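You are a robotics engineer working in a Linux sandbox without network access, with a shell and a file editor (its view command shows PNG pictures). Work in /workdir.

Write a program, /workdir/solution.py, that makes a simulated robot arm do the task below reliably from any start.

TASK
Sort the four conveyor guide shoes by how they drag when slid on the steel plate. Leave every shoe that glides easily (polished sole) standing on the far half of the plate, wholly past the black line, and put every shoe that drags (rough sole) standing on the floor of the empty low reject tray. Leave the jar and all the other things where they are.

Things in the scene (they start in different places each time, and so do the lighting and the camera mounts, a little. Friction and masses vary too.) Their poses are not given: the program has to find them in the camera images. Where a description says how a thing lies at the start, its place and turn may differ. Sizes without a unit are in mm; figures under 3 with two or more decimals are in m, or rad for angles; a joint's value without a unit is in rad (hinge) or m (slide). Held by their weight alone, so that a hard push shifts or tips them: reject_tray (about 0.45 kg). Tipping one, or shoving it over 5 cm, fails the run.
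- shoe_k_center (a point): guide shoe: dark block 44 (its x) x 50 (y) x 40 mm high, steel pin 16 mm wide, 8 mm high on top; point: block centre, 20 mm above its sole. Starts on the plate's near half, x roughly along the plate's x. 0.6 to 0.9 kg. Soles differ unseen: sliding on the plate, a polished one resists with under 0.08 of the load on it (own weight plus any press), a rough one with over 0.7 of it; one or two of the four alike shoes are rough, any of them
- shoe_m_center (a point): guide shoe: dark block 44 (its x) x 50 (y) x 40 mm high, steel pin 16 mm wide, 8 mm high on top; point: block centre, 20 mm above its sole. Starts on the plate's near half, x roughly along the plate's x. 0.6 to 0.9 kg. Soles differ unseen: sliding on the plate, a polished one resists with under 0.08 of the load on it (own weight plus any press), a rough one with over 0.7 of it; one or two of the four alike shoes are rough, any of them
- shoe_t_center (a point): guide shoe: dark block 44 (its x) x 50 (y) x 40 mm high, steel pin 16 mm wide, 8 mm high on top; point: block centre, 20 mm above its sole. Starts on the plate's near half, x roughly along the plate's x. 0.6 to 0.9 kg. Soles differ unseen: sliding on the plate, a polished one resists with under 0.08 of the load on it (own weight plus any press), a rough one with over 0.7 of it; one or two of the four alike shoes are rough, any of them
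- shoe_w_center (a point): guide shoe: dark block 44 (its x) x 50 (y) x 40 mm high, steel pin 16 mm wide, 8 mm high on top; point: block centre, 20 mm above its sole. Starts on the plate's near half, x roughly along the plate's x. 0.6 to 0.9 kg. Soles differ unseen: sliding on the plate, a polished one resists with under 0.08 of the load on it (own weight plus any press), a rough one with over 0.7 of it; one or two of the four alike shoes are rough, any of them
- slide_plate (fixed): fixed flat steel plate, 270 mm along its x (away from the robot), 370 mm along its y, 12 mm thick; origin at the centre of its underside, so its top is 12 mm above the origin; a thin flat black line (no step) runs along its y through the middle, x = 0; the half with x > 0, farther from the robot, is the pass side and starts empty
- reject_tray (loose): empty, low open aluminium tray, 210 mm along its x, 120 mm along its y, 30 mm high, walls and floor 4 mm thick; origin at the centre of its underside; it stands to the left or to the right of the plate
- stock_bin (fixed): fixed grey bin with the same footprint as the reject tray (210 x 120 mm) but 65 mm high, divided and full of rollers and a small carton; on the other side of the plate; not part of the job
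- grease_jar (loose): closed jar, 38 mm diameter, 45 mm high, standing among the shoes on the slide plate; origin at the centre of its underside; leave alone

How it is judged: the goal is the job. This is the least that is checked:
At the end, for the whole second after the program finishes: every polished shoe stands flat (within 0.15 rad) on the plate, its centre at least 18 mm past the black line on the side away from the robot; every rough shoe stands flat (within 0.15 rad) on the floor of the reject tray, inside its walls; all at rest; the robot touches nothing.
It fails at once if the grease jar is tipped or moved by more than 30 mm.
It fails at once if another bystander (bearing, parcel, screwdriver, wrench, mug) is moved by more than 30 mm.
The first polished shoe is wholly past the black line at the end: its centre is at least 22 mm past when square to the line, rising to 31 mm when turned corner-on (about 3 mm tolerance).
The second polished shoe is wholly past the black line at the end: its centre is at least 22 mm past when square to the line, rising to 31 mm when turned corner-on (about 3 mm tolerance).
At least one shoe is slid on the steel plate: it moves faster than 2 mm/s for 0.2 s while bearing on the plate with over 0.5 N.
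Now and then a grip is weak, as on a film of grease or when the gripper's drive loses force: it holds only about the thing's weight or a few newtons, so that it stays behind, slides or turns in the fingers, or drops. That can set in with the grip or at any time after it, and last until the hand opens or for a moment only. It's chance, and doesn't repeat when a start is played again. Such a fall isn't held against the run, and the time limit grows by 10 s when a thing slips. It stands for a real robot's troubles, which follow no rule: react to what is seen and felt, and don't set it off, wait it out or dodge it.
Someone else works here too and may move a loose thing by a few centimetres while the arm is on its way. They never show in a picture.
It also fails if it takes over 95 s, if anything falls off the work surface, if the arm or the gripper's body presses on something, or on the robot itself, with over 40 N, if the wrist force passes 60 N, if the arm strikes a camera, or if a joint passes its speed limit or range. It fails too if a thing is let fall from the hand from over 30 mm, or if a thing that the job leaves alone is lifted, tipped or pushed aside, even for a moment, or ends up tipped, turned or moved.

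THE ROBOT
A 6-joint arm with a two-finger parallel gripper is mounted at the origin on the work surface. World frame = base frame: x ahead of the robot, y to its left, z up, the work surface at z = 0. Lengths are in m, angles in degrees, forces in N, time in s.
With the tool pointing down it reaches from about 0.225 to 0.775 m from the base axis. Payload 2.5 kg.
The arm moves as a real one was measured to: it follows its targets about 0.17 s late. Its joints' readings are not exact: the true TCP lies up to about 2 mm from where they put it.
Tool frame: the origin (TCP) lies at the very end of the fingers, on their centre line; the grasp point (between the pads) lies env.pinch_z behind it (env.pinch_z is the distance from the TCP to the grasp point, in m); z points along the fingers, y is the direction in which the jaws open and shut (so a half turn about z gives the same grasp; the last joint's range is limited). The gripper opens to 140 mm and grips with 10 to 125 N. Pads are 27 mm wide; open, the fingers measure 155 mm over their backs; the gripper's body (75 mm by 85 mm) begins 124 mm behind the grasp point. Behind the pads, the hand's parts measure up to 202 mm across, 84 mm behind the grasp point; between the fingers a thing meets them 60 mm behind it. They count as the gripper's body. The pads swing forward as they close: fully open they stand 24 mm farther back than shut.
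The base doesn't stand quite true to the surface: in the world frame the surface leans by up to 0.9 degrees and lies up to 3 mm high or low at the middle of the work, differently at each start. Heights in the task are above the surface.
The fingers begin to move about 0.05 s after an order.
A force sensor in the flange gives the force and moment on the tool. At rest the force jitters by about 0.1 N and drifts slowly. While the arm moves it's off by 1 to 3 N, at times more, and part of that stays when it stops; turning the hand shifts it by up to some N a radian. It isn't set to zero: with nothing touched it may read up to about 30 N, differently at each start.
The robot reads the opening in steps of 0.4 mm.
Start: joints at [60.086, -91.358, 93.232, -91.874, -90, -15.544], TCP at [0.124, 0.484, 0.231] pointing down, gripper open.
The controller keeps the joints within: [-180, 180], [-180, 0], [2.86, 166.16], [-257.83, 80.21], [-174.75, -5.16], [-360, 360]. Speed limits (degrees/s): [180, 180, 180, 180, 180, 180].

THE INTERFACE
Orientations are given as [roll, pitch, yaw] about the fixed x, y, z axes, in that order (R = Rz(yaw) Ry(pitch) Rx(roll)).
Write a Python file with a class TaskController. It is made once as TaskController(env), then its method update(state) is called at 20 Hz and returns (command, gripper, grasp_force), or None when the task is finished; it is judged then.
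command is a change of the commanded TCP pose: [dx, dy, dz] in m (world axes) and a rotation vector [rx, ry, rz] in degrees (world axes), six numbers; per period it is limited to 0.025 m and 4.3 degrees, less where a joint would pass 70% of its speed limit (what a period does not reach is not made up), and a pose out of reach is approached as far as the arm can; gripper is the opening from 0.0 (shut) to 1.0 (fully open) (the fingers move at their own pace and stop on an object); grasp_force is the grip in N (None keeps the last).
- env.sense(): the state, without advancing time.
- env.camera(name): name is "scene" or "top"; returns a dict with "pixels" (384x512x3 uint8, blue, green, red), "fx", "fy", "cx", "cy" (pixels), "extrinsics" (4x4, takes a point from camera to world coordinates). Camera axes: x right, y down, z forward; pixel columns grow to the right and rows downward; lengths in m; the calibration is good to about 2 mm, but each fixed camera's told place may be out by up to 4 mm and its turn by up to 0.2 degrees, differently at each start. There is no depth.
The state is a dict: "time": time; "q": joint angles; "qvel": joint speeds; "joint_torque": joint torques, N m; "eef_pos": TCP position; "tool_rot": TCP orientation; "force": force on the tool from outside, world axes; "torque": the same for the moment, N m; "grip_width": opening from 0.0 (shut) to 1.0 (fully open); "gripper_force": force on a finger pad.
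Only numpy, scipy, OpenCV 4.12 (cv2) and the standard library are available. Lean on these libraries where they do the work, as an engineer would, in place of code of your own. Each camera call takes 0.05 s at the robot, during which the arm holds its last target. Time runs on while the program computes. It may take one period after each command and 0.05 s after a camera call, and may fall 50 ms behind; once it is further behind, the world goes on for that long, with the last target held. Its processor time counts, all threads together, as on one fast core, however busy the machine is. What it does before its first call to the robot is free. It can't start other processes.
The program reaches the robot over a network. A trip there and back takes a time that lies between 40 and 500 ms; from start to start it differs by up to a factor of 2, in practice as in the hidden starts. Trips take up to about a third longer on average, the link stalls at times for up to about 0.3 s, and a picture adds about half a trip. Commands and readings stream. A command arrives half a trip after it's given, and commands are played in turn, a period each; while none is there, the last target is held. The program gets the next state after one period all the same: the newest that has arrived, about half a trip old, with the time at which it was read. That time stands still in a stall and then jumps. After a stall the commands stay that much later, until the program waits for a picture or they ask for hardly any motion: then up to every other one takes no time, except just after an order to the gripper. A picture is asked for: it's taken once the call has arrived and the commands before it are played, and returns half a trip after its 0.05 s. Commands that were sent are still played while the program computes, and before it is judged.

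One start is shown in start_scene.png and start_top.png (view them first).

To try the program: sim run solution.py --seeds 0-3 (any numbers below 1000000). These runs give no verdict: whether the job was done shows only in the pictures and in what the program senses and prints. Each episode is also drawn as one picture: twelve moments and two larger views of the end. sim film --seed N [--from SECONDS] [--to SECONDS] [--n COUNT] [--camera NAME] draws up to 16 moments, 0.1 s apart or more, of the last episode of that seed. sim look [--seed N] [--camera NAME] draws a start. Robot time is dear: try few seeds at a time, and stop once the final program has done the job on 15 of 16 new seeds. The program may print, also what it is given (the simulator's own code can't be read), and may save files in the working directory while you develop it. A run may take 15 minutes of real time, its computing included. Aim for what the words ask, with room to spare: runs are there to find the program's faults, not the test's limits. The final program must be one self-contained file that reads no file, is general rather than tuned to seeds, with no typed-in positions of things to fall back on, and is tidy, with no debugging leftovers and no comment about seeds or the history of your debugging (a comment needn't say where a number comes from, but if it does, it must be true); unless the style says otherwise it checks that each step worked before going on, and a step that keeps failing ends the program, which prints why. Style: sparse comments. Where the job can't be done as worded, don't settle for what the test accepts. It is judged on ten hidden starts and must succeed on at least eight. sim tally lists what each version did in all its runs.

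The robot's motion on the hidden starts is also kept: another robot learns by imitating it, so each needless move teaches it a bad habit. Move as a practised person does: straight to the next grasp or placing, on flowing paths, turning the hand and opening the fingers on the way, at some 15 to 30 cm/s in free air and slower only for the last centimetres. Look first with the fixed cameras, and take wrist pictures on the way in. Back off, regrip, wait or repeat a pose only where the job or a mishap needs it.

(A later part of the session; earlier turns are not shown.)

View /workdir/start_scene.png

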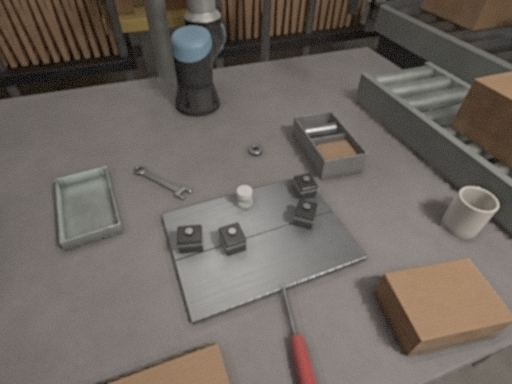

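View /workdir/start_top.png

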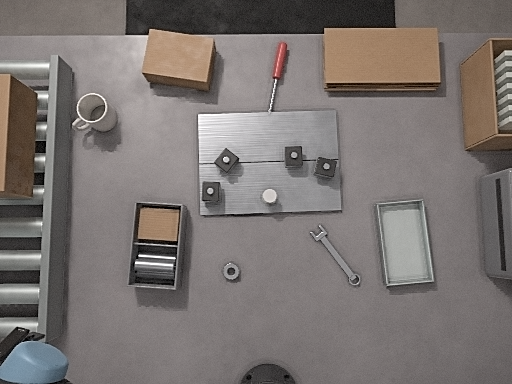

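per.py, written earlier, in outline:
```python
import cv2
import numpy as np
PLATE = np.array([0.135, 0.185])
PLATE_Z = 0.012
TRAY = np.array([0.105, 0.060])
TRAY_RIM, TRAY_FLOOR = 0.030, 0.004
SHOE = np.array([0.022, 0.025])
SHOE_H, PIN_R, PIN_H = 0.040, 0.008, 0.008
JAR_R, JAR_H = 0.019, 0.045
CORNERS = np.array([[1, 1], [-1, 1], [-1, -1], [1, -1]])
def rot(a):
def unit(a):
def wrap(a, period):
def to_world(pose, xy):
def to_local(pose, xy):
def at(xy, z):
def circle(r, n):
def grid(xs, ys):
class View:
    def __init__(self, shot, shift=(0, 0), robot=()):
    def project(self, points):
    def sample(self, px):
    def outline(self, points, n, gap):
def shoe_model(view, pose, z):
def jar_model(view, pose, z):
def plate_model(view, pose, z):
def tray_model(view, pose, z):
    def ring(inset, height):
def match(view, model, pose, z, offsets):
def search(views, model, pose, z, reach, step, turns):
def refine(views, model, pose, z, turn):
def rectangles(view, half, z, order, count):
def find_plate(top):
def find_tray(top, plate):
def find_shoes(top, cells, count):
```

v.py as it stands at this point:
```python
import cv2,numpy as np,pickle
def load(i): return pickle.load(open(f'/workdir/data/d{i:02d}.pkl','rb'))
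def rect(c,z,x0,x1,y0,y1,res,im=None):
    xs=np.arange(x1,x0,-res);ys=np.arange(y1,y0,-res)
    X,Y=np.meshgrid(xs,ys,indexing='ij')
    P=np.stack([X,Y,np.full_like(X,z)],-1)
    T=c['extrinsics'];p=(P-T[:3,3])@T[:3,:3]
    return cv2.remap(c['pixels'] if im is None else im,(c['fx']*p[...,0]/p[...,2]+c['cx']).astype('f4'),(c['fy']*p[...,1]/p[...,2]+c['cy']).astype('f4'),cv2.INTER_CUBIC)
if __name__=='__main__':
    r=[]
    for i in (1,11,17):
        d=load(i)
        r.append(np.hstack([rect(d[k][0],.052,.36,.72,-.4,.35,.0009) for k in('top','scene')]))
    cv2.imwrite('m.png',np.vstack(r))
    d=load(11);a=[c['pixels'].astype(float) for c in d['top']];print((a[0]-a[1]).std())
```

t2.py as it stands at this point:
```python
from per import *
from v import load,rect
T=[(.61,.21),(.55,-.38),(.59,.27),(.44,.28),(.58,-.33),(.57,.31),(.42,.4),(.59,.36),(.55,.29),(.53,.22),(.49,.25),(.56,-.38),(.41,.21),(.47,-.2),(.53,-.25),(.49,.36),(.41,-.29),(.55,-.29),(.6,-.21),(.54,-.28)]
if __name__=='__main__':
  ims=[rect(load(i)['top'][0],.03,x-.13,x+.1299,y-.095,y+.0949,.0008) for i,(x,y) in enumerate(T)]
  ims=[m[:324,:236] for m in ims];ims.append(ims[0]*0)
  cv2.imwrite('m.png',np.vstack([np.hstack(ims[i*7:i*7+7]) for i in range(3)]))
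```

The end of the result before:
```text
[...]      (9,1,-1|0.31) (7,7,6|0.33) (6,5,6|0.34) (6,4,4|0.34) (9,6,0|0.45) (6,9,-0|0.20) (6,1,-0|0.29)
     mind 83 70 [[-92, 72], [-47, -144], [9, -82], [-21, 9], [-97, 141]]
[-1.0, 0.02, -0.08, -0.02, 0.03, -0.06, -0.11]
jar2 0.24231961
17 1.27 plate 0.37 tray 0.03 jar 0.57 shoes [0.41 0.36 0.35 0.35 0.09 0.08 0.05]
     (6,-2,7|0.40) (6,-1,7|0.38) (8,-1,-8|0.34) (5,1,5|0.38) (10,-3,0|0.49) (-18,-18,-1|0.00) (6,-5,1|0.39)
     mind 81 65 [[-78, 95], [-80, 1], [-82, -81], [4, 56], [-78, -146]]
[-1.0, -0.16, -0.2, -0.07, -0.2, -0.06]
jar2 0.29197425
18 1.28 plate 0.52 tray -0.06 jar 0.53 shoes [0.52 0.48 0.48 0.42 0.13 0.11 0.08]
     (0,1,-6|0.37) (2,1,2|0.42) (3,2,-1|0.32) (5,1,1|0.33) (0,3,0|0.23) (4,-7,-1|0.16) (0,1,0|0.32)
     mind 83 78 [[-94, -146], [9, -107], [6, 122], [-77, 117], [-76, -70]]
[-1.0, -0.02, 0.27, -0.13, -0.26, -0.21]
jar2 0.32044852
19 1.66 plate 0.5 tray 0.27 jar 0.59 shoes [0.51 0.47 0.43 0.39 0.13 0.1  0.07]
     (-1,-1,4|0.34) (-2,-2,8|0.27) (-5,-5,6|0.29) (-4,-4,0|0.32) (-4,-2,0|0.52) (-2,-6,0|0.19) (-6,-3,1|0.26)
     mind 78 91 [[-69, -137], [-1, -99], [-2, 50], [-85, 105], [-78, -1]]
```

```bash
cd /workdir; cat > t2.py <<'E'
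from per import *
from v import load,rect
J=[(-92,143),(-94,-73),(-89,-141),(-84,144),(-94,140),(-94,3),(-89,-144),(-79,-2),(-82,144),(-74,1),(-75,69),(-73,3),(-82,68),(-80,143),(-94,-3),(-80,-143),(-97,141),(-78,-146),(-76,-70),(-78,-1)]
ims=[]
for i,j in enumerate(J):
  d=load(i);p=find_plate(View(d['top'][0]))[0];x,y=to_world(p,np.array(j)/1e3)
  ims.append(np.vstack([rect(d[c][0],.057,x-.05,x+.06,y-.05,y+.05,.0006)[:180,:164] for c in('top','scene')]))
cv2.imwrite('m.png',np.vstack([np.hstack(ims[i*10:i*10+10]) for i in range(2)]))
E
python t2.py
```

View /workdir/m.png

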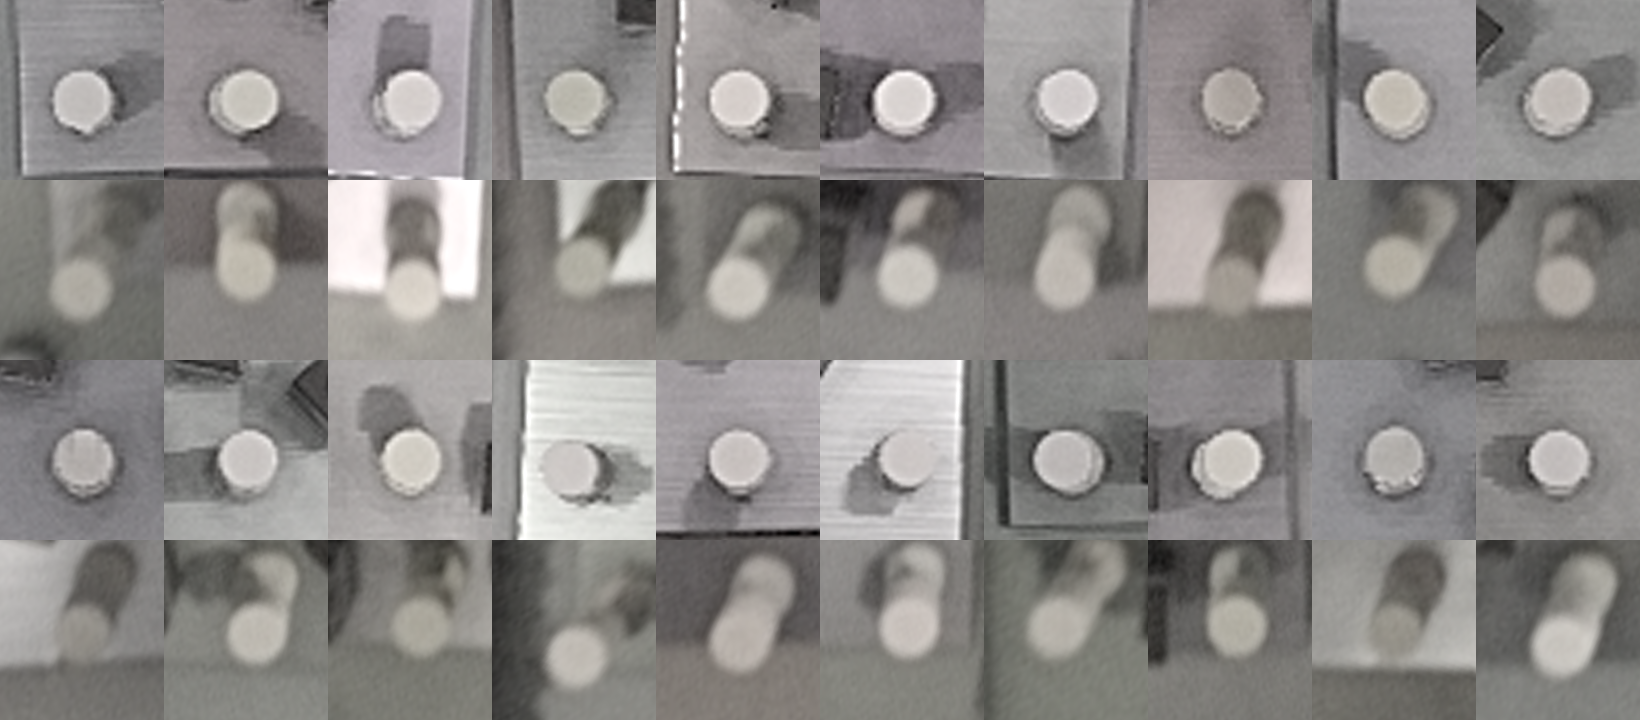

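```bash
cd /workdir; mkdir -p logs; cat per.py > exp.py; cat >> exp.py <<'E'

import pickle,os
class TaskController:
    def __init__(s,env):
        s.env=env;s.g=s.run();s.log=[];s.open=1.;s.F=60;s.tag='';s.pics=[]
    def update(s,st):
        s.st=st
        try: d=next(s.g)
        except StopIteration:
            pickle.dump((s.log,s.pics),open(f'/workdir/logs/e{len(os.listdir("/workdir/logs"))}.pkl','wb'));return None
        s.cmd=s.cmd+d;s.log.append((s.tag,s.cmd.copy(),s.open,st))
        return [d[0],d[1],d[2],0,0,np.degrees(d[3])],s.open,s.F
    def go(s,p,T,smooth=True):
        a=s.cmd.copy();n=int(T*20)
        for i in range(1,n+1):
            u=i/n
            if smooth:u=u*u*(3-2*u)
            yield a+(p-a)*u-s.cmd
    def pic(s):
        s.pics.append((s.env.camera('top'),s.env.camera('scene'),s.env.sense()))
    def run(s):
        s.cmd=np.r_[s.st['eef_pos'],np.radians(s.st['tool_rot'][2])]
        top=View(s.env.camera('top'));plate,_=find_plate(top)
        cells=to_world(plate,grid(np.arange(-.135,.135,.002),np.arange(-.185,.185,.002)))
        sh=sorted([f[0] for f in find_shoes(top,cells,4)[:4]],key=lambda p:-p[0])
        for p in sh[:3]:
            yaw=s.cmd[3]+wrap(p[2]-s.cmd[3],np.pi/2);s.open=.075/.14
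            s.tag='go';yield from s.go(np.r_[p[:2],.13,yaw],2.5 if p is sh[0] else 1.2);s.pic()
            s.tag='down';yield from s.go(np.r_[p[:2],.027,yaw],1);yield from s.go(s.cmd,.4)
            s.tag='close';s.open=0;yield from s.go(s.cmd,1.2);s.pic()
            f0=s.st['force'][2];s.tag='press'
            for i in range(60):
                if s.st['force'][2]-f0>10:break
                yield np.array([0,0,-.0001,0])
            s.tag='hold';yield from s.go(s.cmd,.6)
            s.tag='slide';yield from s.go(s.cmd+[.03,0,0,0],1.2);yield from s.go(s.cmd,.5)
            s.tag='lift';yield from s.go(s.cmd+[0,0,.02,0],.6);yield from s.go(s.cmd,.5)
            s.tag='lower';yield from s.go(s.cmd-[0,0,.019,0],1,False);yield from s.go(s.cmd,.5)
            s.tag='open';s.open=.07/.14;yield from s.go(s.cmd,.8)
            s.tag='up';yield from s.go(s.cmd+[0,0,.1,0],.8)
E
sim run exp.py --seeds 0-0
cat > pl.py <<'E'
import pickle,sys,numpy as np
np.set_printoptions(precision=1,suppress=True,linewidth=200)
L,P=pickle.load(open(sys.argv[1],'rb'))
f0=L[0][3]['force']
for t,c,o,s in L:
    if t in('go','up'):continue
    print(f"{s['time']:.2f}",t,c[:3]*1e3,(s['eef_pos']-c[:3])*1e3,s['force']-f0,f"{s['grip_width']*140:.1f} {s['gripper_force']:.0f}")
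E
python pl.py logs/e0.pkl | head -330
```

```text
seed 0: ran (37.93 s, 0.17 s of it while the program computed)
  peaks (forces smoothed over 0.04 s; joint_speed as a share of its limit): {'wrist_N': 23.14, 'joint_speed': 0.41}
seed 0 drawn, picture: /workdir/pics/film_21_0.png
1 run
2.80 down [ 542.1 -136.1  129.3] [-14.5  22.    4.5] [-0.7 -0.4 -1.2] 74.9 0
3.21 down [ 542.1 -136.1  127.1] [-0.2  0.3  2.9] [-1.8  0.1 -0.4] 74.9 0
3.26 down [ 542.1 -136.1  123.7] [-0.1  0.2  6.3] [-1.6  0.4 -0.1] 74.9 0
3.31 down [ 542.1 -136.1  119.3] [-0.1  0.1 10.7] [-1.7  0.2 -0.2] 74.9 0
3.36 down [ 542.1 -136.1  113.9] [-0.   0.  15.9] [-2.1  0.1  0. ] 74.9 0
3.38 down [ 542.1 -136.1  107.8] [ 0.   0.  21.8] [-1.9  0.3  0.1] 74.9 0
3.46 down [ 542.1 -136.1  101. ] [ 0.1 -0.  26.8] [-2.2  0.8  1. ] 74.9 0
3.50 down [ 542.1 -136.1   93.7] [ 0.1 -0.  32.1] [-1.8  0.9  0.4] 74.9 0
3.55 down [ 542.1 -136.1   86.2] [ 0.2 -0.1 36.4] [-1.8  0.1  0. ] 74.9 0
3.61 down [ 542.1 -136.1   78.5] [ 0.2 -0.1 39.2] [-2.   0.3 -0.8] 74.9 0
3.66 down [ 542.1 -136.1   70.8] [ 0.2 -0.1 41.7] [-2.1 -0.   0. ] 74.9 0
3.70 down [ 542.1 -136.1   63.3] [ 0.2 -0.1 44.3] [-1.7  0.1  0.5] 74.9 0
3.76 down [ 542.1 -136.1   56. ] [ 0.2 -0.1 43.9] [-1.4  0.2  1. ] 74.9 0
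3.80 down [ 542.1 -136.1   49.2] [ 0.2 -0.1 44.9] [-1.5 -0.1  0.7] 74.9 0
3.86 down [ 542.1 -136.1   43.1] [ 0.3 -0.1 42.6] [-1.7  0.2  0.2] 74.9 0
3.89 down [ 542.1 -136.1   37.7] [ 0.2 -0.1 43.1] [-1.4  0.5 -0.4] 74.9 0
3.96 down [ 542.1 -136.1   33.3] [ 0.2 -0.1 37.6] [-2.   0.8 -0.1] 74.9 0
3.99 down [ 542.1 -136.1   29.9] [ 0.2 -0.1 36.1] [-2.1  1.1  0.7] 74.9 0
4.05 down [ 542.1 -136.1   27.7] [ 0.2 -0.1 30. ] [-1.7  0.4 -0.3] 74.9 0
4.11 down [ 542.1 -136.1   27. ] [ 0.1 -0.1 23.1] [-1.3  0.   0.1] 74.9 0
4.15 down [ 542.1 -136.1   27. ] [ 0.1 -0.  18.1] [-1.7  0.4 -0.5] 74.9 0
4.21 down [ 542.1 -136.1   27. ] [ 0.  -0.  12.1] [-1.   0.2 -0.4] 74.9 0
4.25 down [ 542.1 -136.1   27. ] [-0.   0.   8.5] [-1.3 -0.2  0. ] 74.9 0
4.31 down [ 542.1 -136.1   27. ] [-0.1  0.   4.8] [-1.6  0.3 -1.4] 74.9 0
4.36 down [ 542.1 -136.1   27. ] [-0.1  0.   2.8] [-2.1  0.2 -1.1] 74.9 0
4.40 down [ 542.1 -136.1   27. ] [-0.1  0.   1.7] [-2.4  0.4 -0.5] 74.9 0
4.46 down [ 542.1 -136.1   27. ] [-0.1  0.   0.8] [-1.5  0.3 -0.2] 74.9 0
4.51 down [ 542.1 -136.1   27. ] [-0.1  0.   0.5] [-1.6  0.1  0. ] 74.9 0
4.55 close [ 542.1 -136.1   27. ] [-0.   0.   0.3] [-1.6  0.4  0.2] 74.9 0
4.61 close [ 542.1 -136.1   27. ] [-0.   0.   0.1] [-1.9  0.3  0.3] 74.9 0
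4.65 close [ 542.1 -136.1   27. ] [-0.   0.   0.1] [-1.8  0.3  0.1] 74.9 0
4.71 close [ 542.1 -136.1   27. ] [-0.  0.  0.] [-1.9  0.2  0.3] 74.1 0
4.73 close [ 542.1 -136.1   27. ] [ 0. -0.  0.] [-1.8  0.1  0.1] 69.1 0
4.80 close [ 542.1 -136.1   27. ] [-0. -0.  0.] [-1.8  0.3  0. ] 52.7 0
4.86 close [ 542.1 -136.1   27. ] [ 0.2 -0.1  0.2] [-0.6 -2.5 -3.7] 41.6 60
4.91 close [ 542.1 -136.1   27. ] [ 0.1 -0.1  0.2] [-1.6  0.1  1.6] 41.6 61
4.95 close [ 542.1 -136.1   27. ] [ 0.1 -0.1  0.2] [-1.7  0.3  1.7] 41.6 61
4.99 close [ 542.1 -136.1   27. ] [ 0.1 -0.1  0.1] [-1.7  0.   1.8] 41.6 61
5.05 close [ 542.1 -136.1   27. ] [ 0.1 -0.1  0.2] [-2.   0.2  1.9] 41.6 61
5.10 close [ 542.1 -136.1   27. ] [ 0.1 -0.1  0.1] [-1.8  0.1  1.7] 41.6 61
5.15 close [ 542.1 -136.1   27. ] [ 0.1 -0.1  0.2] [-1.9  0.2  1.7] 41.6 61
5.21 close [ 542.1 -136.1   27. ] [ 0.1 -0.1  0.1] [-1.8  0.2  1.7] 41.6 61
5.24 close [ 542.1 -136.1   27. ] [ 0.1 -0.1  0.2] [-1.9  0.2  1.8] 41.6 61
5.31 close [ 542.1 -136.1   27. ] [ 0.1 -0.1  0.2] [-1.8  0.2  1.7] 41.6 61
5.36 close [ 542.1 -136.1   27. ] [ 0.1 -0.1  0.2] [-1.8  0.2  2. ] 41.6 61
5.41 close [ 542.1 -136.1   27. ] [ 0.1 -0.1  0.2] [-1.8  0.3  1.8] 41.6 61
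5.45 close [ 542.1 -136.1   27. ] [ 0.1 -0.1  0.2] [-1.8  0.2  1.9] 41.6 61
5.50 close [ 542.1 -136.1   27. ] [ 0.1 -0.1  0.2] [-1.9  0.1  1.6] 41.6 61
5.56 close [ 542.1 -136.1   27. ] [ 0.1 -0.1  0.2] [-1.7  0.1  1.8] 41.6 61
5.61 close [ 542.1 -136.1   27. ] [ 0.1 -0.1  0.2] [-1.7  0.2  1.9] 41.6 61
5.65 close [ 542.1 -136.1   27. ] [ 0.1 -0.1  0.2] [-1.9  0.2  1.9] 41.6 61
5.71 close [ 542.1 -136.1   27. ] [ 0.1 -0.1  0.2] [-1.7  0.1  1.9] 41.6 61
5.76 press [ 542.1 -136.1   26.9] [ 0.1 -0.1  0.3] [-1.7  0.1  1.7] 41.6 61
6.15 press [ 542.1 -136.1   26.8] [ 0.1 -0.1  0.4] [-1.6  0.1  1.7] 41.6 61
6.18 press [ 542.1 -136.1   26.7] [ 0.1 -0.1  0.5] [-1.8  0.1  1.8] 41.6 61
6.25 press [ 542.1 -136.1   26.6] [ 0.1 -0.1  0.5] [-2.   0.3  2.1] 41.6 61
6.30 press [ 542.1 -136.1   26.5] [ 0.1 -0.1  0.6] [-2.4  0.4  3.1] 41.6 61
6.35 press [ 542.1 -136.1   26.4] [ 0.1 -0.1  0.7] [-2.3  0.6  4.1] 41.6 61
6.40 press [ 542.1 -136.1   26.3] [ 0.2 -0.1  0.8] [-2.4  0.4  4.9] 41.6 61
6.45 press [ 542.1 -136.1   26.2] [ 0.2 -0.1  0.9] [-2.5  0.6  6. ] 41.6 61
6.50 press [ 542.1 -136.1   26.1] [ 0.3 -0.2  1. ] [-2.5  0.6  7.1] 41.6 61
6.54 press [ 542.1 -136.1   26. ] [ 0.3 -0.2  1.1] [-2.6  0.5  8. ] 41.6 61
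6.59 press [ 542.1 -136.1   25.9] [ 0.4 -0.2  1.2] [-2.6  0.7  8.9] 41.6 61
6.64 press [ 542.1 -136.1   25.8] [ 0.4 -0.3  1.3] [-2.6  0.5 10.2] 41.6 62
6.70 press [ 542.1 -136.1   25.7] [ 0.5 -0.3  1.3] [-2.6  0.9 11.2] 41.6 62
6.75 hold [ 542.1 -136.1   25.7] [ 0.6 -0.3  1.3] [-2.6  1.  12.4] 41.6 62
6.80 hold [ 542.1 -136.1   25.7] [ 0.6 -0.4  1.3] [-3.   0.9 13.3] 41.6 62
6.84 hold [ 542.1 -136.1   25.7] [ 0.7 -0.4  1.3] [-3.1  0.9 13.9] 41.6 62
6.89 hold [ 542.1 -136.1   25.7] [ 0.7 -0.4  1.3] [-3.   0.9 15.3] 41.6 62
6.93 hold [ 542.1 -136.1   25.7] [ 0.8 -0.5  1.3] [-2.9  1.1 15.3] 41.6 62
7.00 hold [ 542.1 -136.1   25.7] [ 0.8 -0.5  1.3] [-3.2  1.3 15.7] 41.6 62
7.05 hold [ 542.1 -136.1   25.7] [ 0.8 -0.5  1.3] [-3.1  0.9 15.9] 41.6 62
7.10 hold [ 542.1 -136.1   25.7] [ 0.8 -0.5  1.3] [-3.2  1.2 16. ] 41.6 62
7.15 hold [ 542.1 -136.1   25.7] [ 0.9 -0.5  1.3] [-2.1  0.6 13.3] 41.6 62
7.20 hold [ 542.1 -136.1   25.7] [ 0.9 -0.5  1.2] [-2.9  1.  15.5] 41.6 62
7.25 hold [ 542.1 -136.1   25.7] [ 0.9 -0.5  1.2] [-3.   0.9 15.5] 41.6 62
7.30 hold [ 542.1 -136.1   25.7] [ 0.9 -0.5  1.2] [-2.9  1.  15.6] 41.6 62
7.35 slide [ 542.3 -136.1   25.7] [ 0.7 -0.5  1.2] [-2.8  1.1 15.8] 41.6 62
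7.40 slide [ 542.7 -136.1   25.7] [ 0.3 -0.5  1.2] [-2.9  0.8 15.7] 41.6 62
7.43 slide [ 543.4 -136.1   25.7] [-0.4 -0.5  1.2] [-2.9  0.9 15.7] 41.6 62
7.49 slide [ 544.3 -136.1   25.7] [-1.4 -0.5  1.2] [-2.9  0.9 15.7] 41.6 62
7.54 slide [ 545.5 -136.1   25.7] [-2.5 -0.5  1.2] [-3.1  1.3 15.9] 41.6 62
7.60 slide [ 546.8 -136.1   25.7] [-3.7 -0.4  1.2] [-3.2  0.8 15.7] 41.6 62
7.65 slide [ 548.3 -136.1   25.7] [-4.9 -0.5  1.2] [-3.2  0.5 15.6] 41.6 62
7.69 slide [ 549.9 -136.1   25.7] [-6.1 -0.5  1.2] [-3.   0.8 15.6] 41.6 62
7.74 slide [ 551.6 -136.1   25.7] [-7.1 -0.5  1.2] [-3.1  0.8 15.3] 41.6 62
7.78 slide [ 553.4 -136.1   25.7] [-8.2 -0.5  1.2] [-2.8  1.  14.8] 41.6 62
7.85 slide [ 555.2 -136.1   25.7] [-8.6 -0.5  1.2] [-2.8  0.3 15.5] 41.6 62
7.90 slide [ 557.1 -136.1   25.7] [-9.2 -0.5  1.2] [-3.   0.7 15.5] 41.6 62
7.94 slide [ 559.  -136.1   25.7] [-9.9 -0.6  1.2] [-3.3  0.3 15.3] 41.6 62
7.97 slide [ 560.8 -136.1   25.7] [-10.7  -0.5   1.2] [-3.5 -0.1 15.2] 41.6 62
8.05 slide [ 562.6 -136.1   25.7] [-10.   -0.6   1.3] [-2.9  0.8 15. ] 41.6 62
8.10 slide [ 564.3 -136.1   25.7] [-10.   -0.5   1.3] [-2.8  0.7 15.5] 41.6 62
8.15 slide [ 565.9 -136.1   25.7] [-9.8 -0.5  1.3] [-3.5  0.1 15.3] 41.6 62
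8.18 slide [ 567.4 -136.1   25.7] [-10.4  -0.5   1.3] [-3.4  0.4 15.3] 41.6 62
8.25 slide [ 568.7 -136.1   25.7] [-9.  -0.5  1.3] [-3.3 -0.4 15.6] 41.6 62
8.29 slide [ 569.9 -136.1   25.7] [-8.6 -0.6  1.3] [-2.9  0.1 15.4] 41.6 62
8.34 slide [ 570.8 -136.1   25.7] [-7.8 -0.5  1.3] [-3.3 -0.2 16.2] 41.6 62
8.39 slide [ 571.5 -136.1   25.7] [-6.8 -0.5  1.3] [-3.4  0.1 15.6] 41.6 62
8.45 slide [ 571.9 -136.1   25.7] [-5.4 -0.5  1.3] [-3.3  0.4 15.7] 41.6 62
8.50 slide [ 572.1 -136.1   25.7] [-4.1 -0.5  1.3] [-2.6  0.5 15.3] 41.6 62
8.55 slide [ 572.1 -136.1   25.7] [-2.8 -0.5  1.3] [-3.   0.4 15.2] 41.6 62
8.60 slide [ 572.1 -136.1   25.7] [-1.7 -0.5  1.3] [-2.8 -0.2 15.1] 41.6 62
8.65 slide [ 572.1 -136.1   25.7] [-0.8 -0.5  1.3] [-3.  -0.4 15.2] 41.6 62
8.68 slide [ 572.1 -136.1   25.7] [-0.4 -0.5  1.3] [-3.1  0.  15.1] 41.6 62
8.75 slide [ 572.1 -136.1   25.7] [ 0.3 -0.5  1.3] [-2.8  0.3 15.3] 41.6 62
8.80 slide [ 572.1 -136.1   25.7] [ 0.5 -0.5  1.3] [-2.8  0.2 15.5] 41.6 62
8.84 slide [ 572.1 -136.1   25.7] [ 0.6 -0.5  1.3] [-3.   0.3 15.5] 41.6 62
8.90 slide [ 572.1 -136.1   25.7] [ 0.7 -0.5  1.3] [-3.2  0.2 15.3] 41.6 62
8.94 slide [ 572.1 -136.1   25.7] [ 0.8 -0.5  1.3] [-3.   0.2 15.4] 41.6 62
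9.00 slide [ 572.1 -136.1   25.7] [ 0.8 -0.5  1.3] [-3.2  0.2 15.5] 41.6 62
9.05 lift [ 572.1 -136.1   26.1] [ 0.8 -0.5  0.9] [-3.2  0.  15.3] 41.6 62
9.10 lift [ 572.1 -136.1   27.2] [ 0.8 -0.5 -0.2] [-3.3  0.3 15.4] 41.6 62
9.15 lift [ 572.1 -136.1   28.8] [ 0.8 -0.5 -1.8] [-3.2  0.1 15.4] 41.6 62
9.19 lift [ 572.1 -136.1   30.9] [ 0.8 -0.5 -3.9] [-3.3 -0.  15.4] 41.6 62
9.25 lift [ 572.1 -136.1   33.2] [ 0.8 -0.5 -6.2] [-1.9 -0.5 11.7] 41.6 62
9.29 lift [ 572.1 -136.1   35.7] [ 0.7 -0.4 -8.6] [-0.9 -0.4  6.4] 41.6 61
9.35 lift [ 572.1 -136.1   38.2] [  0.2  -0.1 -10.9] [-1.1  0.3 -4.4] 41.6 60
9.39 lift [ 572.1 -136.1   40.5] [ -0.3   0.2 -12.9] [-2.5  0.7 -8. ] 41.6 60
9.45 lift [ 572.1 -136.1   42.6] [ -0.6   0.3 -13.6] [-2.   0.4 -7.4] 41.6 60
9.45 lift [ 572.1 -136.1   44.2] [ -0.6   0.3 -15.3] [-2.   0.4 -7.4] 41.6 60
9.54 lift [ 572.1 -136.1   45.3] [ -0.5   0.3 -12.7] [-1.7  0.2 -7.7] 41.6 60
9.60 lift [ 572.1 -136.1   45.7] [ -0.5   0.2 -10.5] [-1.4 -0.2 -6.2] 41.6 60
9.62 lift [ 572.1 -136.1   45.7] [-0.4  0.2 -9.5] [-1.   0.4 -6.6] 41.6 60
9.70 lift [ 572.1 -136.1   45.7] [-0.4  0.2 -6.6] [-1.6  0.1 -7.3] 41.6 60
9.75 lift [ 572.1 -136.1   45.7] [-0.4  0.2 -4.9] [-1.9 -0.2 -7. ] 41.6 60
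9.78 lift [ 572.1 -136.1   45.7] [-0.4  0.2 -3.8] [-1.9  0.  -6.9] 41.6 60
9.84 lift [ 572.1 -136.1   45.7] [-0.4  0.2 -2.4] [-1.5  0.4 -6.2] 41.6 60
9.90 lift [ 572.1 -136.1   45.7] [-0.4  0.2 -1.5] [-2.   0.4 -6.6] 41.6 60
9.95 lift [ 572.1 -136.1   45.7] [-0.4  0.2 -1.1] [-1.8  0.2 -6.4] 41.6 60
10.00 lift [ 572.1 -136.1   45.7] [-0.4  0.2 -0.9] [-1.9 -0.1 -6.8] 41.6 60
10.05 lift [ 572.1 -136.1   45.7] [-0.4  0.2 -0.8] [-2.1  0.1 -6.9] 41.6 60
10.10 lift [ 572.1 -136.1   45.7] [-0.4  0.2 -0.7] [-2.   0.1 -6.6] 41.6 60
10.15 lower [ 572.1 -136.1   44.8] [-0.5  0.2  0.3] [-1.8  0.3 -6.8] 41.6 60
10.19 lower [ 572.1 -136.1   43.8] [-0.5  0.2  1.2] [-1.6  0.4 -6.6] 41.6 60
10.25 lower [ 572.1 -136.1   42.9] [-0.5  0.2  2.2] [-2.   0.2 -6.6] 41.6 60
10.30 lower [ 572.1 -136.1   41.9] [-0.5  0.2  3.1] [-1.8  0.1 -6.4] 41.6 60
10.35 lower [ 572.1 -136.1   41. ] [-0.4  0.2  3.9] [-1.9 -0.  -6.6] 41.6 60
10.40 lower [ 572.1 -136.1   40. ] [-0.4  0.2  4.3] [-1.9  0.6 -6.6] 41.6 60
10.45 lower [ 572.1 -136.1   39.1] [-0.4  0.2  4.6] [-1.9  0.9 -7. ] 41.6 60
10.50 lower [ 572.1 -136.1   38.1] [-0.5  0.2  4.7] [-1.8  0.6 -6.6] 41.6 60
10.55 lower [ 572.1 -136.1   37.2] [-0.5  0.2  4.8] [-1.8  0.5 -6.6] 41.6 60
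10.59 lower [ 572.1 -136.1   36.2] [-0.5  0.2  5. ] [-1.6  0.6 -6.4] 41.6 60
10.64 lower [ 572.1 -136.1   35.2] [-0.5  0.2  5. ] [-1.5 -0.4 -6.6] 41.6 60
10.70 lower [ 572.1 -136.1   34.3] [-0.5  0.2  4.9] [-1.2  0.3 -6.2] 41.6 60
10.75 lower [ 572.1 -136.1   33.4] [-0.5  0.2  4.9] [-2.1  0.2 -6.3] 41.6 60
10.80 lower [ 572.1 -136.1   32.4] [-0.5  0.2  4.9] [-2.1  0.1 -6.5] 41.6 60
10.84 lower [ 572.1 -136.1   31.5] [-0.5  0.2  5.1] [-1.8  0.4 -6.5] 41.6 60
10.90 lower [ 572.1 -136.1   30.5] [-0.5  0.2  4.9] [-1.5  0.5 -6.6] 41.6 60
10.95 lower [ 572.1 -136.1   29.6] [-0.5  0.2  4.9] [-1.4  0.3 -7. ] 41.6 60
10.99 lower [ 572.1 -136.1   28.6] [-0.5  0.2  5.1] [-1.6  0.5 -7.1] 41.6 60
11.04 lower [ 572.1 -136.1   27.7] [-0.5  0.2  5.1] [-1.7  0.2 -6.7] 41.6 60
11.10 lower [ 572.1 -136.1   26.7] [-0.5  0.2  4.9] [-2.  -0.3 -7. ] 41.6 60
11.13 lower [ 572.1 -136.1   26.7] [-0.5  0.3  4.3] [-2.1 -0.1 -6.8] 41.6 60
11.19 lower [ 572.1 -136.1   26.7] [-0.5  0.2  3.2] [-2.3  0.5 -7.1] 41.6 60
11.25 lower [ 572.1 -136.1   26.7] [-0.5  0.2  2.1] [-2.1  0.3 -6.8] 41.6 60
11.29 lower [ 572.1 -136.1   26.7] [-0.5  0.2  1.3] [-2.5  0.1 -7.1] 41.6 60
11.35 lower [ 572.1 -136.1   26.7] [-0.4  0.2  0.6] [-2.   0.2 -1. ] 41.6 60
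11.38 lower [ 572.1 -136.1   26.7] [-0.1  0.1  0.5] [-2.7  0.5  1.8] 41.6 61
11.43 lower [ 572.1 -136.1   26.7] [ 0.1 -0.   0.5] [-2.3  0.7  2.9] 41.6 61
11.49 lower [ 572.1 -136.1   26.7] [ 0.2 -0.1  0.5] [-2.6  0.7  4.2] 41.6 61
11.55 lower [ 572.1 -136.1   26.7] [ 0.3 -0.1  0.5] [-2.3  0.9  4.9] 41.6 61
11.59 lower [ 572.1 -136.1   26.7] [ 0.3 -0.1  0.5] [-2.4  0.8  5.2] 41.6 61
11.65 open [ 572.1 -136.1   26.7] [ 0.3 -0.1  0.5] [-2.5  0.9  5.3] 41.6 61
11.69 open [ 572.1 -136.1   26.7] [ 0.3 -0.1  0.5] [-2.6  0.8  5.3] 41.6 61
11.74 open [ 572.1 -136.1   26.7] [ 0.3 -0.1  0.5] [-2.4  0.7  5.2] 41.6 61
11.79 open [ 572.1 -136.1   26.7] [ 0.3 -0.1  0.5] [-2.2  0.8  5. ] 41.6 61
11.85 open [ 572.1 -136.1   26.7] [ 0.  -0.   0.1] [-1.9  0.3 -0.2] 53.5 0
11.89 open [ 572.1 -136.1   26.7] [0. 0. 0.] [-1.4  0.2 -0.3] 64.2 0
11.95 open [ 572.1 -136.1   26.7] [ 0. -0.  0.] [-1.6  0.3 -0.4] 69.9 0
12.00 open [ 572.1 -136.1   26.7] [0. 0. 0.] [-1.6  0.4 -0.2] 69.9 0
12.04 open [ 572.1 -136.1   26.7] [ 0.  0. -0.] [-1.6  0.3 -0.2] 69.9 0
12.08 open [ 572.1 -136.1   26.7] [ 0. -0. -0.] [-1.7  0.3 -0.2] 69.9 0
12.13 open [ 572.1 -136.1   26.7] [ 0.  0. -0.] [-1.7  0.3 -0.4] 69.9 0
12.20 open [ 572.1 -136.1   26.7] [ 0.  0. -0.] [-1.5  0.4 -0.2] 69.9 0
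12.24 open [ 572.1 -136.1   26.7] [ 0.  0. -0.] [-1.6  0.4 -0.4] 69.9 0
12.30 open [ 572.1 -136.1   26.7] [ 0.  0. -0.] [-1.7  0.5 -0.4] 69.9 0
12.34 open [ 572.1 -136.1   26.7] [ 0.  0. -0.] [-1.5  0.3 -0.3] 69.9 0
12.40 open [ 572.1 -136.1   26.7] [ 0. -0. -0.] [-1.7  0.4 -0.2] 69.9 0
14.43 down [515.7  -6.9 129.3] [  7.8 -17.4   0.4] [-0.8  0.5 -1.1] 74.9 0
14.84 down [515.7  -6.9 127.1] [ 0.1 -0.3  2.9] [-0.5 -0.  -0.2] 74.9 0
14.89 down [515.7  -6.9 123.7] [ 0.1 -0.1  6.3] [-0.3 -0.1  0.1] 74.9 0
14.93 down [515.7  -6.9 119.3] [ 0.1 -0.1 10.7] [-0.2 -0.1 -0.2] 74.9 0
14.98 down [515.7  -6.9 113.9] [ 0.1 -0.1 15.9] [-0.5  0.1 -0. ] 74.9 0
15.04 down [515.7  -6.9 107.8] [ 0.1 -0.  21.3] [-0.8 -0.1  0.4] 74.9 0
15.09 down [515.7  -6.9 101. ] [ 0.1 -0.  26.4] [-1.   0.5  1. ] 74.9 0
15.13 down [515.7  -6.9  93.7] [ 0.1 -0.  31.6] [-1.5  0.3  0.7] 74.9 0
15.19 down [515.7  -6.9  86.2] [ 0.2 -0.1 35.1] [0.3 0.6 1.3] 74.9 0
15.22 down [515.7  -6.9  78.5] [ 0.2 -0.1 40.7] [-0.3  0.2  0.3] 74.9 0
15.28 down [515.7  -6.9  70.8] [ 0.2 -0.1 41.6] [-0.2  0.3  0.4] 74.9 0
15.33 down [515.7  -6.9  63.3] [ 0.3 -0.1 43.2] [-1.   0.6 -0.3] 74.9 0
15.38 down [515.7  -6.9  56. ] [ 0.3 -0.1 45.1] [-0.1 -0.6  0.6] 74.9 0
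15.44 down [515.7  -6.9  49.2] [ 0.3 -0.1 42.6] [-0.4  0.2  0.6] 74.9 0
15.49 down [515.7  -6.9  43.1] [ 0.3 -0.1 41.4] [-0.8  0.   0.8] 74.9 0
15.54 down [515.7  -6.9  37.7] [ 0.3 -0.1 39.3] [-0.8 -0.4  0.1] 74.9 0
15.57 down [515.7  -6.9  33.3] [ 0.3 -0.1 38.8] [-0.5 -0.7  0.2] 74.9 0
15.63 down [515.7  -6.9  29.9] [ 0.2 -0.1 34. ] [ 0.1  0.1 -0.2] 74.9 0
15.69 down [515.7  -6.9  27.7] [ 0.2 -0.  28.4] [ 0.2  0.  -0.4] 74.9 0
15.74 down [515.7  -6.9  27. ] [ 0.1 -0.  22.8] [0.2 0.2 0.3] 74.9 0
15.79 down [515.7  -6.9  27. ] [ 0.1 -0.  17. ] [ 0.1  0.7 -0.6] 74.9 0
15.83 down [515.7  -6.9  27. ] [ 0.  -0.  12.8] [-0.4  0.3 -0.1] 74.9 0
15.89 down [515.7  -6.9  27. ] [-0.   0.   7.8] [-0.2  0.4 -0.8] 74.9 0
15.93 down [515.7  -6.9  27. ] [-0.1  0.   5.2] [-0.2  0.7 -0.8] 74.9 0
15.97 down [515.7  -6.9  27. ] [-0.1  0.   3.7] [-0.2  0.6 -0.7] 74.9 0
16.03 down [515.7  -6.9  27. ] [-0.1  0.   1.7] [-0.   0.1 -0. ] 74.9 0
16.08 down [515.7  -6.9  27. ] [-0.1  0.   0.9] [-0.2  0.2 -0.1] 74.9 0
16.13 down [515.7  -6.9  27. ] [-0.1  0.   0.5] [-0.7  0.3  0. ] 74.9 0
16.19 close [515.7  -6.9  27. ] [-0.   0.   0.3] [-0.2  0.3 -0.1] 74.9 0
16.23 close [515.7  -6.9  27. ] [-0.  -0.   0.2] [-0.5  0.4  0.2] 74.9 0
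16.28 close [515.7  -6.9  27. ] [-0.   0.   0.1] [-0.8  0.4  0.1] 74.9 0
16.34 close [515.7  -6.9  27. ] [-0.  0.  0.] [-0.6  0.1  0.2] 74.1 0
16.39 close [515.7  -6.9  27. ] [-0.  0.  0.] [-0.7  0.2  0.2] 63.0 0
16.40 close [515.7  -6.9  27. ] [ 0. -0.  0.] [-0.9  0.2  0.1] 61.1 0
16.49 close [515.7  -6.9  27. ] [ 0.2 -0.1  0.2] [-0.2 -0.7  0.8] 47.7 60
16.54 close [515.7  -6.9  27. ] [ 0.2 -0.1  0.2] [ 0.3 -0.   2.1] 47.7 60
16.57 close [515.7  -6.9  27. ] [ 0.2 -0.1  0.2] [0.3 0.1 2.1] 47.7 60
16.63 close [515.7  -6.9  27. ] [ 0.2 -0.1  0.2] [ 0.3 -0.   2.2] 47.7 60
16.69 close [515.7  -6.9  27. ] [ 0.2 -0.1  0.2] [0.3 0.3 2.1] 47.7 60
16.74 close [515.7  -6.9  27. ] [ 0.2 -0.1  0.2] [ 0.4 -0.   2.2] 47.7 60
16.78 close [515.7  -6.9  27. ] [ 0.2 -0.   0.2] [0.3 0.  2.2] 47.7 60
16.84 close [515.7  -6.9  27. ] [ 0.2 -0.1  0.2] [0.5 0.2 2.1] 47.7 60
16.89 close [515.7  -6.9  27. ] [ 0.2 -0.   0.2] [0.4 0.  2.1] 47.7 60
16.93 close [515.7  -6.9  27. ] [ 0.2 -0.1  0.2] [0.4 0.1 2.2] 47.7 60
16.99 close [515.7  -6.9  27. ] [ 0.2 -0.   0.2] [0.3 0.  2.2] 47.7 60
17.04 close [515.7  -6.9  27. ] [ 0.2 -0.   0.2] [ 0.1 -0.   2.3] 47.7 60
17.09 close [515.7  -6.9  27. ] [ 0.2 -0.   0.2] [0.4 0.1 2.3] 47.7 60
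17.13 close [515.7  -6.9  27. ] [ 0.2 -0.1  0.2] [0.4 0.1 2.2] 47.7 60
17.18 close [515.7  -6.9  27. ] [ 0.2 -0.1  0.2] [0.4 0.2 2.2] 47.7 60
17.23 close [515.7  -6.9  27. ] [ 0.2 -0.1  0.2] [ 0.3 -0.1  2.4] 47.7 60
17.28 close [515.7  -6.9  27. ] [ 0.2 -0.   0.2] [0.4 0.3 2.2] 47.7 60
17.34 close [515.7  -6.9  27. ] [ 0.2 -0.   0.2] [0.4 0.2 2.2] 47.7 60
17.38 press [515.7  -6.9  26.9] [ 0.2 -0.   0.3] [0.5 0.1 2.2] 47.7 60
17.80 press [515.7  -6.9  26.8] [ 0.2 -0.   0.4] [0.3 0.4 2.1] 47.7 60
17.84 press [515.7  -6.9  26.7] [ 0.2 -0.1  0.5] [0.3 0.2 2.1] 47.7 60
17.90 press [515.7  -6.9  26.6] [ 0.2 -0.   0.6] [0.1 0.2 2.5] 47.7 60
17.95 press [515.7  -6.9  26.5] [ 0.2 -0.1  0.7] [-0.3  0.3  3.6] 47.7 60
18.00 press [515.7  -6.9  26.4] [ 0.2 -0.1  0.7] [-0.5  0.5  5. ] 47.7 61
18.04 press [515.7  -6.9  26.3] [ 0.2 -0.1  0.8] [-0.5  0.4  5.8] 47.7 61
18.10 press [515.7  -6.9  26.2] [ 0.3 -0.1  0.9] [-0.6  0.3  7.1] 47.7 61
18.14 press [515.7  -6.9  26.1] [ 0.3 -0.1  1. ] [-0.7  0.3  8.3] 47.7 61
18.20 press [515.7  -6.9  26. ] [ 0.4 -0.1  1.1] [-0.9  0.3  9.2] 47.7 61
18.24 press [515.7  -6.9  25.9] [ 0.5 -0.1  1.2] [-1.2  0.1 10.2] 47.7 61
18.30 press [515.7  -6.9  25.8] [ 0.6 -0.2  1.3] [-0.7  0.1 11.9] 47.7 61
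18.35 hold [515.7  -6.9  25.8] [ 0.6 -0.2  1.3] [-1.1  0.1 12.9] 47.7 61
18.38 hold [515.7  -6.9  25.8] [ 0.7 -0.2  1.2] [-1.2  0.2 13.7] 47.7 61
18.38 hold [515.7  -6.9  25.8] [ 0.7 -0.2  1.2] [-1.2  0.2 13.7] 47.7 61
18.50 hold [515.7  -6.9  25.8] [ 0.8 -0.2  1.2] [-0.4 -0.3 14.1] 47.7 62
18.55 hold [515.7  -6.9  25.8] [ 0.9 -0.3  1.2] [-1.3  0.2 16.6] 47.7 62
18.59 hold [515.7  -6.9  25.8] [ 0.9 -0.3  1.2] [-1.4  0.1 17. ] 47.7 62
18.65 hold [515.7  -6.9  25.8] [ 0.9 -0.3  1.2] [-1.3  0.3 16.8] 47.7 62
18.70 hold [515.7  -6.9  25.8] [ 0.9 -0.3  1.2] [-1.3  0.1 17. ] 47.7 62
18.75 hold [515.7  -6.9  25.8] [ 1.  -0.3  1.2] [-1.3  0.1 16.1] 47.7 62
18.78 hold [515.7  -6.9  25.8] [ 1.  -0.3  1.2] [-1.3  0.3 16.6] 47.7 62
18.85 hold [515.7  -6.9  25.8] [ 1.  -0.3  1.2] [-1.2  0.1 16.6] 47.7 62
18.88 hold [515.7  -6.9  25.8] [ 1.  -0.3  1.2] [-1.4  0.1 16.5] 47.7 62
18.93 slide [515.8  -6.9  25.8] [ 0.8 -0.3  1.2] [-1.3  0.1 16.5] 47.7 62
19.00 slide [516.3  -6.9  25.8] [ 0.4 -0.3  1.2] [-1.4 -0.1 16.6] 47.7 62
19.04 slide [517.   -6.9  25.8] [-0.3 -0.3  1.2] [-1.3  0.1 16.5] 47.7 62
19.09 slide [517.9  -6.9  25.8] [-1.3 -0.3  1.2] [-1.3  0.  16.5] 47.7 62
19.15 slide [519.1  -6.9  25.8] [-2.4 -0.3  1.2] [-1.4  0.1 16.7] 47.7 62
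19.19 slide [520.4  -6.9  25.8] [-3.6 -0.3  1.2] [-1.9  0.2 16.6] 47.7 62
19.25 slide [521.9  -6.9  25.8] [-4.8 -0.3  1.2] [-1.9  0.3 16.7] 47.7 62
19.30 slide [523.5  -6.9  25.8] [-5.9 -0.3  1.2] [-2.3  0.2 16.3] 47.7 62
19.34 slide [525.2  -6.9  25.8] [-7.  -0.3  1.2] [-2.3 -0.1 15.8] 47.7 62
19.39 slide [527.   -6.9  25.8] [-7.9 -0.3  1.2] [-2.1  0.1 16.1] 47.7 62
19.45 slide [528.8  -6.9  25.8] [-8.5 -0.3  1.2] [-2.   0.4 16.3] 47.7 62
19.48 slide [530.7  -6.9  25.8] [-9.5 -0.3  1.2] [-2.1  0.3 16.1] 47.7 62
19.55 slide [532.6  -6.9  25.8] [-9.5 -0.3  1.2] [-1.7  0.4 16.1] 47.7 62
19.59 slide [534.4  -6.9  25.8] [-10.1  -0.3   1.2] [-1.7  0.8 16.1] 47.7 62
19.64 slide [536.2  -6.9  25.8] [-10.2  -0.3   1.2] [-2.   0.8 16.5] 47.7 62
19.70 slide [537.9  -6.9  25.8] [-9.9 -0.3  1.2] [-1.9 -0.2 16. ] 47.7 62
19.74 slide [539.5  -6.9  25.8] [-10.   -0.3   1.2] [-2.3  0.2 16.3] 47.7 62
19.79 slide [541.   -6.9  25.8] [-9.7 -0.3  1.2] [-2.2  0.2 16.1] 47.7 62
19.83 slide [542.3  -6.9  25.8] [-9.5 -0.3  1.2] [-2.1  0.1 15.7] 47.7 62
19.89 slide [543.5  -6.9  25.8] [-8.5 -0.3  1.2] [-2.1  0.1 16.2] 47.7 62
19.94 slide [544.4  -6.9  25.8] [-7.7 -0.3  1.2] [-2.   0.1 16.2] 47.7 62
19.98 slide [545.1  -6.9  25.8] [-7.  -0.3  1.2] [-1.7 -0.2 16.5] 47.7 62
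20.04 slide [545.5  -6.9  25.8] [-5.5 -0.3  1.2] [-2.1  0.5 16.5] 47.7 62
20.10 slide [545.7  -6.9  25.8] [-4.  -0.3  1.2] [-1.6 -0.1 16.3] 47.7 62
20.14 slide [545.7  -6.9  25.8] [-2.9 -0.3  1.2] [-1.7  0.  16.2] 47.7 62
20.20 slide [545.7  -6.9  25.8] [-1.6 -0.3  1.2] [-1.6 -0.  16.4] 47.7 62
20.25 slide [545.7  -6.9  25.8] [-0.7 -0.3  1.2] [-1.8  0.1 16. ] 47.7 62
20.28 slide [545.7  -6.9  25.8] [-0.3 -0.3  1.2] [-1.9 -0.3 16.3] 47.7 62
20.35 slide [545.7  -6.9  25.8] [ 0.4 -0.3  1.2] [-1.8 -0.2 16.5] 47.7 62
20.40 slide [545.7  -6.9  25.8] [ 0.6 -0.3  1.2] [-1.9 -0.3 16.6] 47.7 62
20.44 slide [545.7  -6.9  25.8] [ 0.7 -0.3  1.2] [-1.4 -0.1 16.4] 47.7 62
20.48 slide [545.7  -6.9  25.8] [ 0.8 -0.3  1.2] [-1.5 -0.2 16.3] 47.7 62
20.55 slide [545.7  -6.9  25.8] [ 0.9 -0.3  1.2] [-1.5 -0.3 16.2] 47.7 62
20.60 slide [545.7  -6.9  25.8] [ 0.9 -0.3  1.2] [-1.3 -0.3 16.3] 47.7 62
20.65 lift [545.7  -6.9  26.2] [ 0.9 -0.3  0.8] [-1.4 -0.1 16.3] 47.7 62
20.69 lift [545.7  -6.9  27.3] [ 0.9 -0.3 -0.3] [-1.3 -0.2 16.5] 47.7 62
20.75 lift [545.7  -6.9  28.9] [ 0.9 -0.3 -1.9] [-1.3 -0.2 16.3] 47.7 62
20.79 lift [545.7  -6.9  31. ] [ 0.9 -0.3 -4. ] [-1.3 -0.3 15.9] 47.7 62
20.85 lift [545.7  -6.9  33.3] [ 0.9 -0.3 -6.2] [ 0.2 -0.6 12. ] 47.7 61
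20.90 lift [545.7  -6.9  35.8] [ 0.7 -0.2 -8.6] [ 0.4 -0.3  4.5] 47.7 61
20.93 lift [545.7  -6.9  38.3] [  0.4  -0.1 -11. ] [-0.3 -0.1 -2.7] 47.7 60
21.00 lift [545.7  -6.9  40.6] [ -0.4   0.1 -12.8] [-1.1  0.3 -7.2] 47.7 60
21.05 lift [545.7  -6.9  42.7] [ -0.6   0.2 -13.5] [-1.   0.1 -7.1] 47.7 60
21.08 lift [545.7  -6.9  44.3] [ -0.6   0.2 -14. ] [-0.3 -0.2 -6.9] 47.7 60
21.15 lift [545.7  -6.9  45.4] [ -0.5   0.1 -12.3] [-0.1  0.5 -6.6] 47.7 60
21.19 lift [545.7  -6.9  45.8] [ -0.5   0.1 -10.8] [-0.1  0.3 -6.3] 47.7 60
21.25 lift [545.7  -6.9  45.8] [-0.5  0.1 -8.2] [ 0.   0.3 -6.4] 47.7 60
21.30 lift [545.7  -6.9  45.8] [-0.4  0.1 -6. ] [-1.1  1.2 -7. ] 47.7 60
21.35 lift [545.7  -6.9  45.8] [-0.4  0.1 -4.2] [-0.5  0.1 -5.9] 47.7 60
21.40 lift [545.7  -6.9  45.8] [-0.4  0.1 -2.8] [-0.1  0.8 -6.4] 47.7 60
21.44 lift [545.7  -6.9  45.8] [-0.4  0.1 -2. ] [-0.6  0.9 -6.5] 47.7 60
21.50 lift [545.7  -6.9  45.8] [-0.4  0.1 -1.3] [-0.5  0.7 -7.1] 47.7 60
21.55 lift [545.7  -6.9  45.8] [-0.4  0.1 -1. ] [-0.7  0.9 -7.1] 47.7 60
21.58 lift [545.7  -6.9  45.8] [-0.4  0.1 -0.8] [-0.4  0.6 -7.4] 47.7 60
21.64 lift [545.7  -6.9  45.8] [-0.5  0.1 -0.7] [-0.3  0.7 -7.5] 47.7 60
21.68 lift [545.7  -6.9  45.8] [-0.5  0.1 -0.6] [-0.2  0.6 -7.5] 47.7 60
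21.74 lower [545.7  -6.9  44.9] [-0.5  0.1  0.3] [-0.4  0.5 -7.4] 47.7 60
21.79 lower [545.7  -6.9  43.9] [-0.5  0.1  1.3] [-0.2  0.8 -7.4] 47.7 60
21.85 lower [545.7  -6.9  43. ] [-0.5  0.1  2.3] [-0.1  0.6 -7.2] 47.7 60
21.89 lower [545.7  -6.9  42. ] [-0.5  0.1  3.2] [-0.4  0.7 -7.5] 47.7 60
21.95 lower [545.7  -6.9  41.1] [-0.5  0.1  4. ] [-0.4  0.7 -7. ] 47.7 60
22.00 lower [545.7  -6.9  40.1] [-0.4  0.1  4.5] [-0.7  0.7 -6.6] 47.7 60
22.03 lower [545.7  -6.9  39.2] [-0.4  0.1  5. ] [-0.6  0.8 -6.4] 47.7 60
22.10 lower [545.7  -6.9  38.2] [-0.5  0.1  4.9] [-0.6  0.2 -6.2] 47.7 60
22.15 lower [545.7  -6.9  37.3] [-0.5  0.1  5. ] [-0.5  0.5 -6.8] 47.7 60
22.15 lower [545.7  -6.9  36.3] [-0.5  0.1  6. ] [-0.5  0.5 -6.8] 47.7 60
22.15 lower [545.7  -6.9  35.4] [-0.5  0.1  6.9] [-0.5  0.5 -6.8] 47.7 60
22.15 lower [545.7  -6.9  34.4] [-0.5  0.1  7.9] [-0.5  0.5 -6.8] 47.7 60
22.35 lower [545.7  -6.9  33.5] [-0.5  0.1  5.3] [-0.5  0.8 -6.7] 47.7 60
22.40 lower [545.7  -6.9  32.5] [-0.5  0.1  5.8] [-0.6  0.8 -6.5] 47.7 60
22.45 lower [545.7  -6.9  31.6] [-0.5  0.1  6.4] [-0.3  0.7 -6.2] 47.7 60
22.50 lower [545.7  -6.9  30.6] [-0.5  0.1  7. ] [-0.3  0.6 -6.1] 47.7 60
22.55 lower [545.7  -6.9  29.7] [-0.5  0.1  7.5] [-0.4  0.2 -6.6] 47.7 60
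22.60 lower [545.7  -6.9  28.7] [-0.5  0.1  7.7] [-0.8  0.4 -6.2] 47.7 60
22.65 lower [545.7  -6.9  27.8] [-0.5  0.1  7.8] [-0.7  0.1 -6.4] 47.7 60
Traceback (most recent call last):
  File "/workdir/pl.py", line 7, in <module>
    print(f"{s['time']:.2f}",t,c[:3]*1e3,(s['eef_pos']-c[:3])*1e3,s['force']-f0,f"{s['grip_width']*140:.1f} {s['gripper_force']:.0f}")
    ~~~~~^^^^^^^^^^^^^^^^^^^^^^^^^^^^^^^^^^^^^^^^^^^^^^^^^^^^^^^^^^^^^^^^^^^^^^^^^^^^^^^^^^^^^^^^^^^^^^^^^^^^^^^^^^^^^^^^^^^^^^^^^^^^^
BrokenPipeError: [Errno 32] Broken pipe
```

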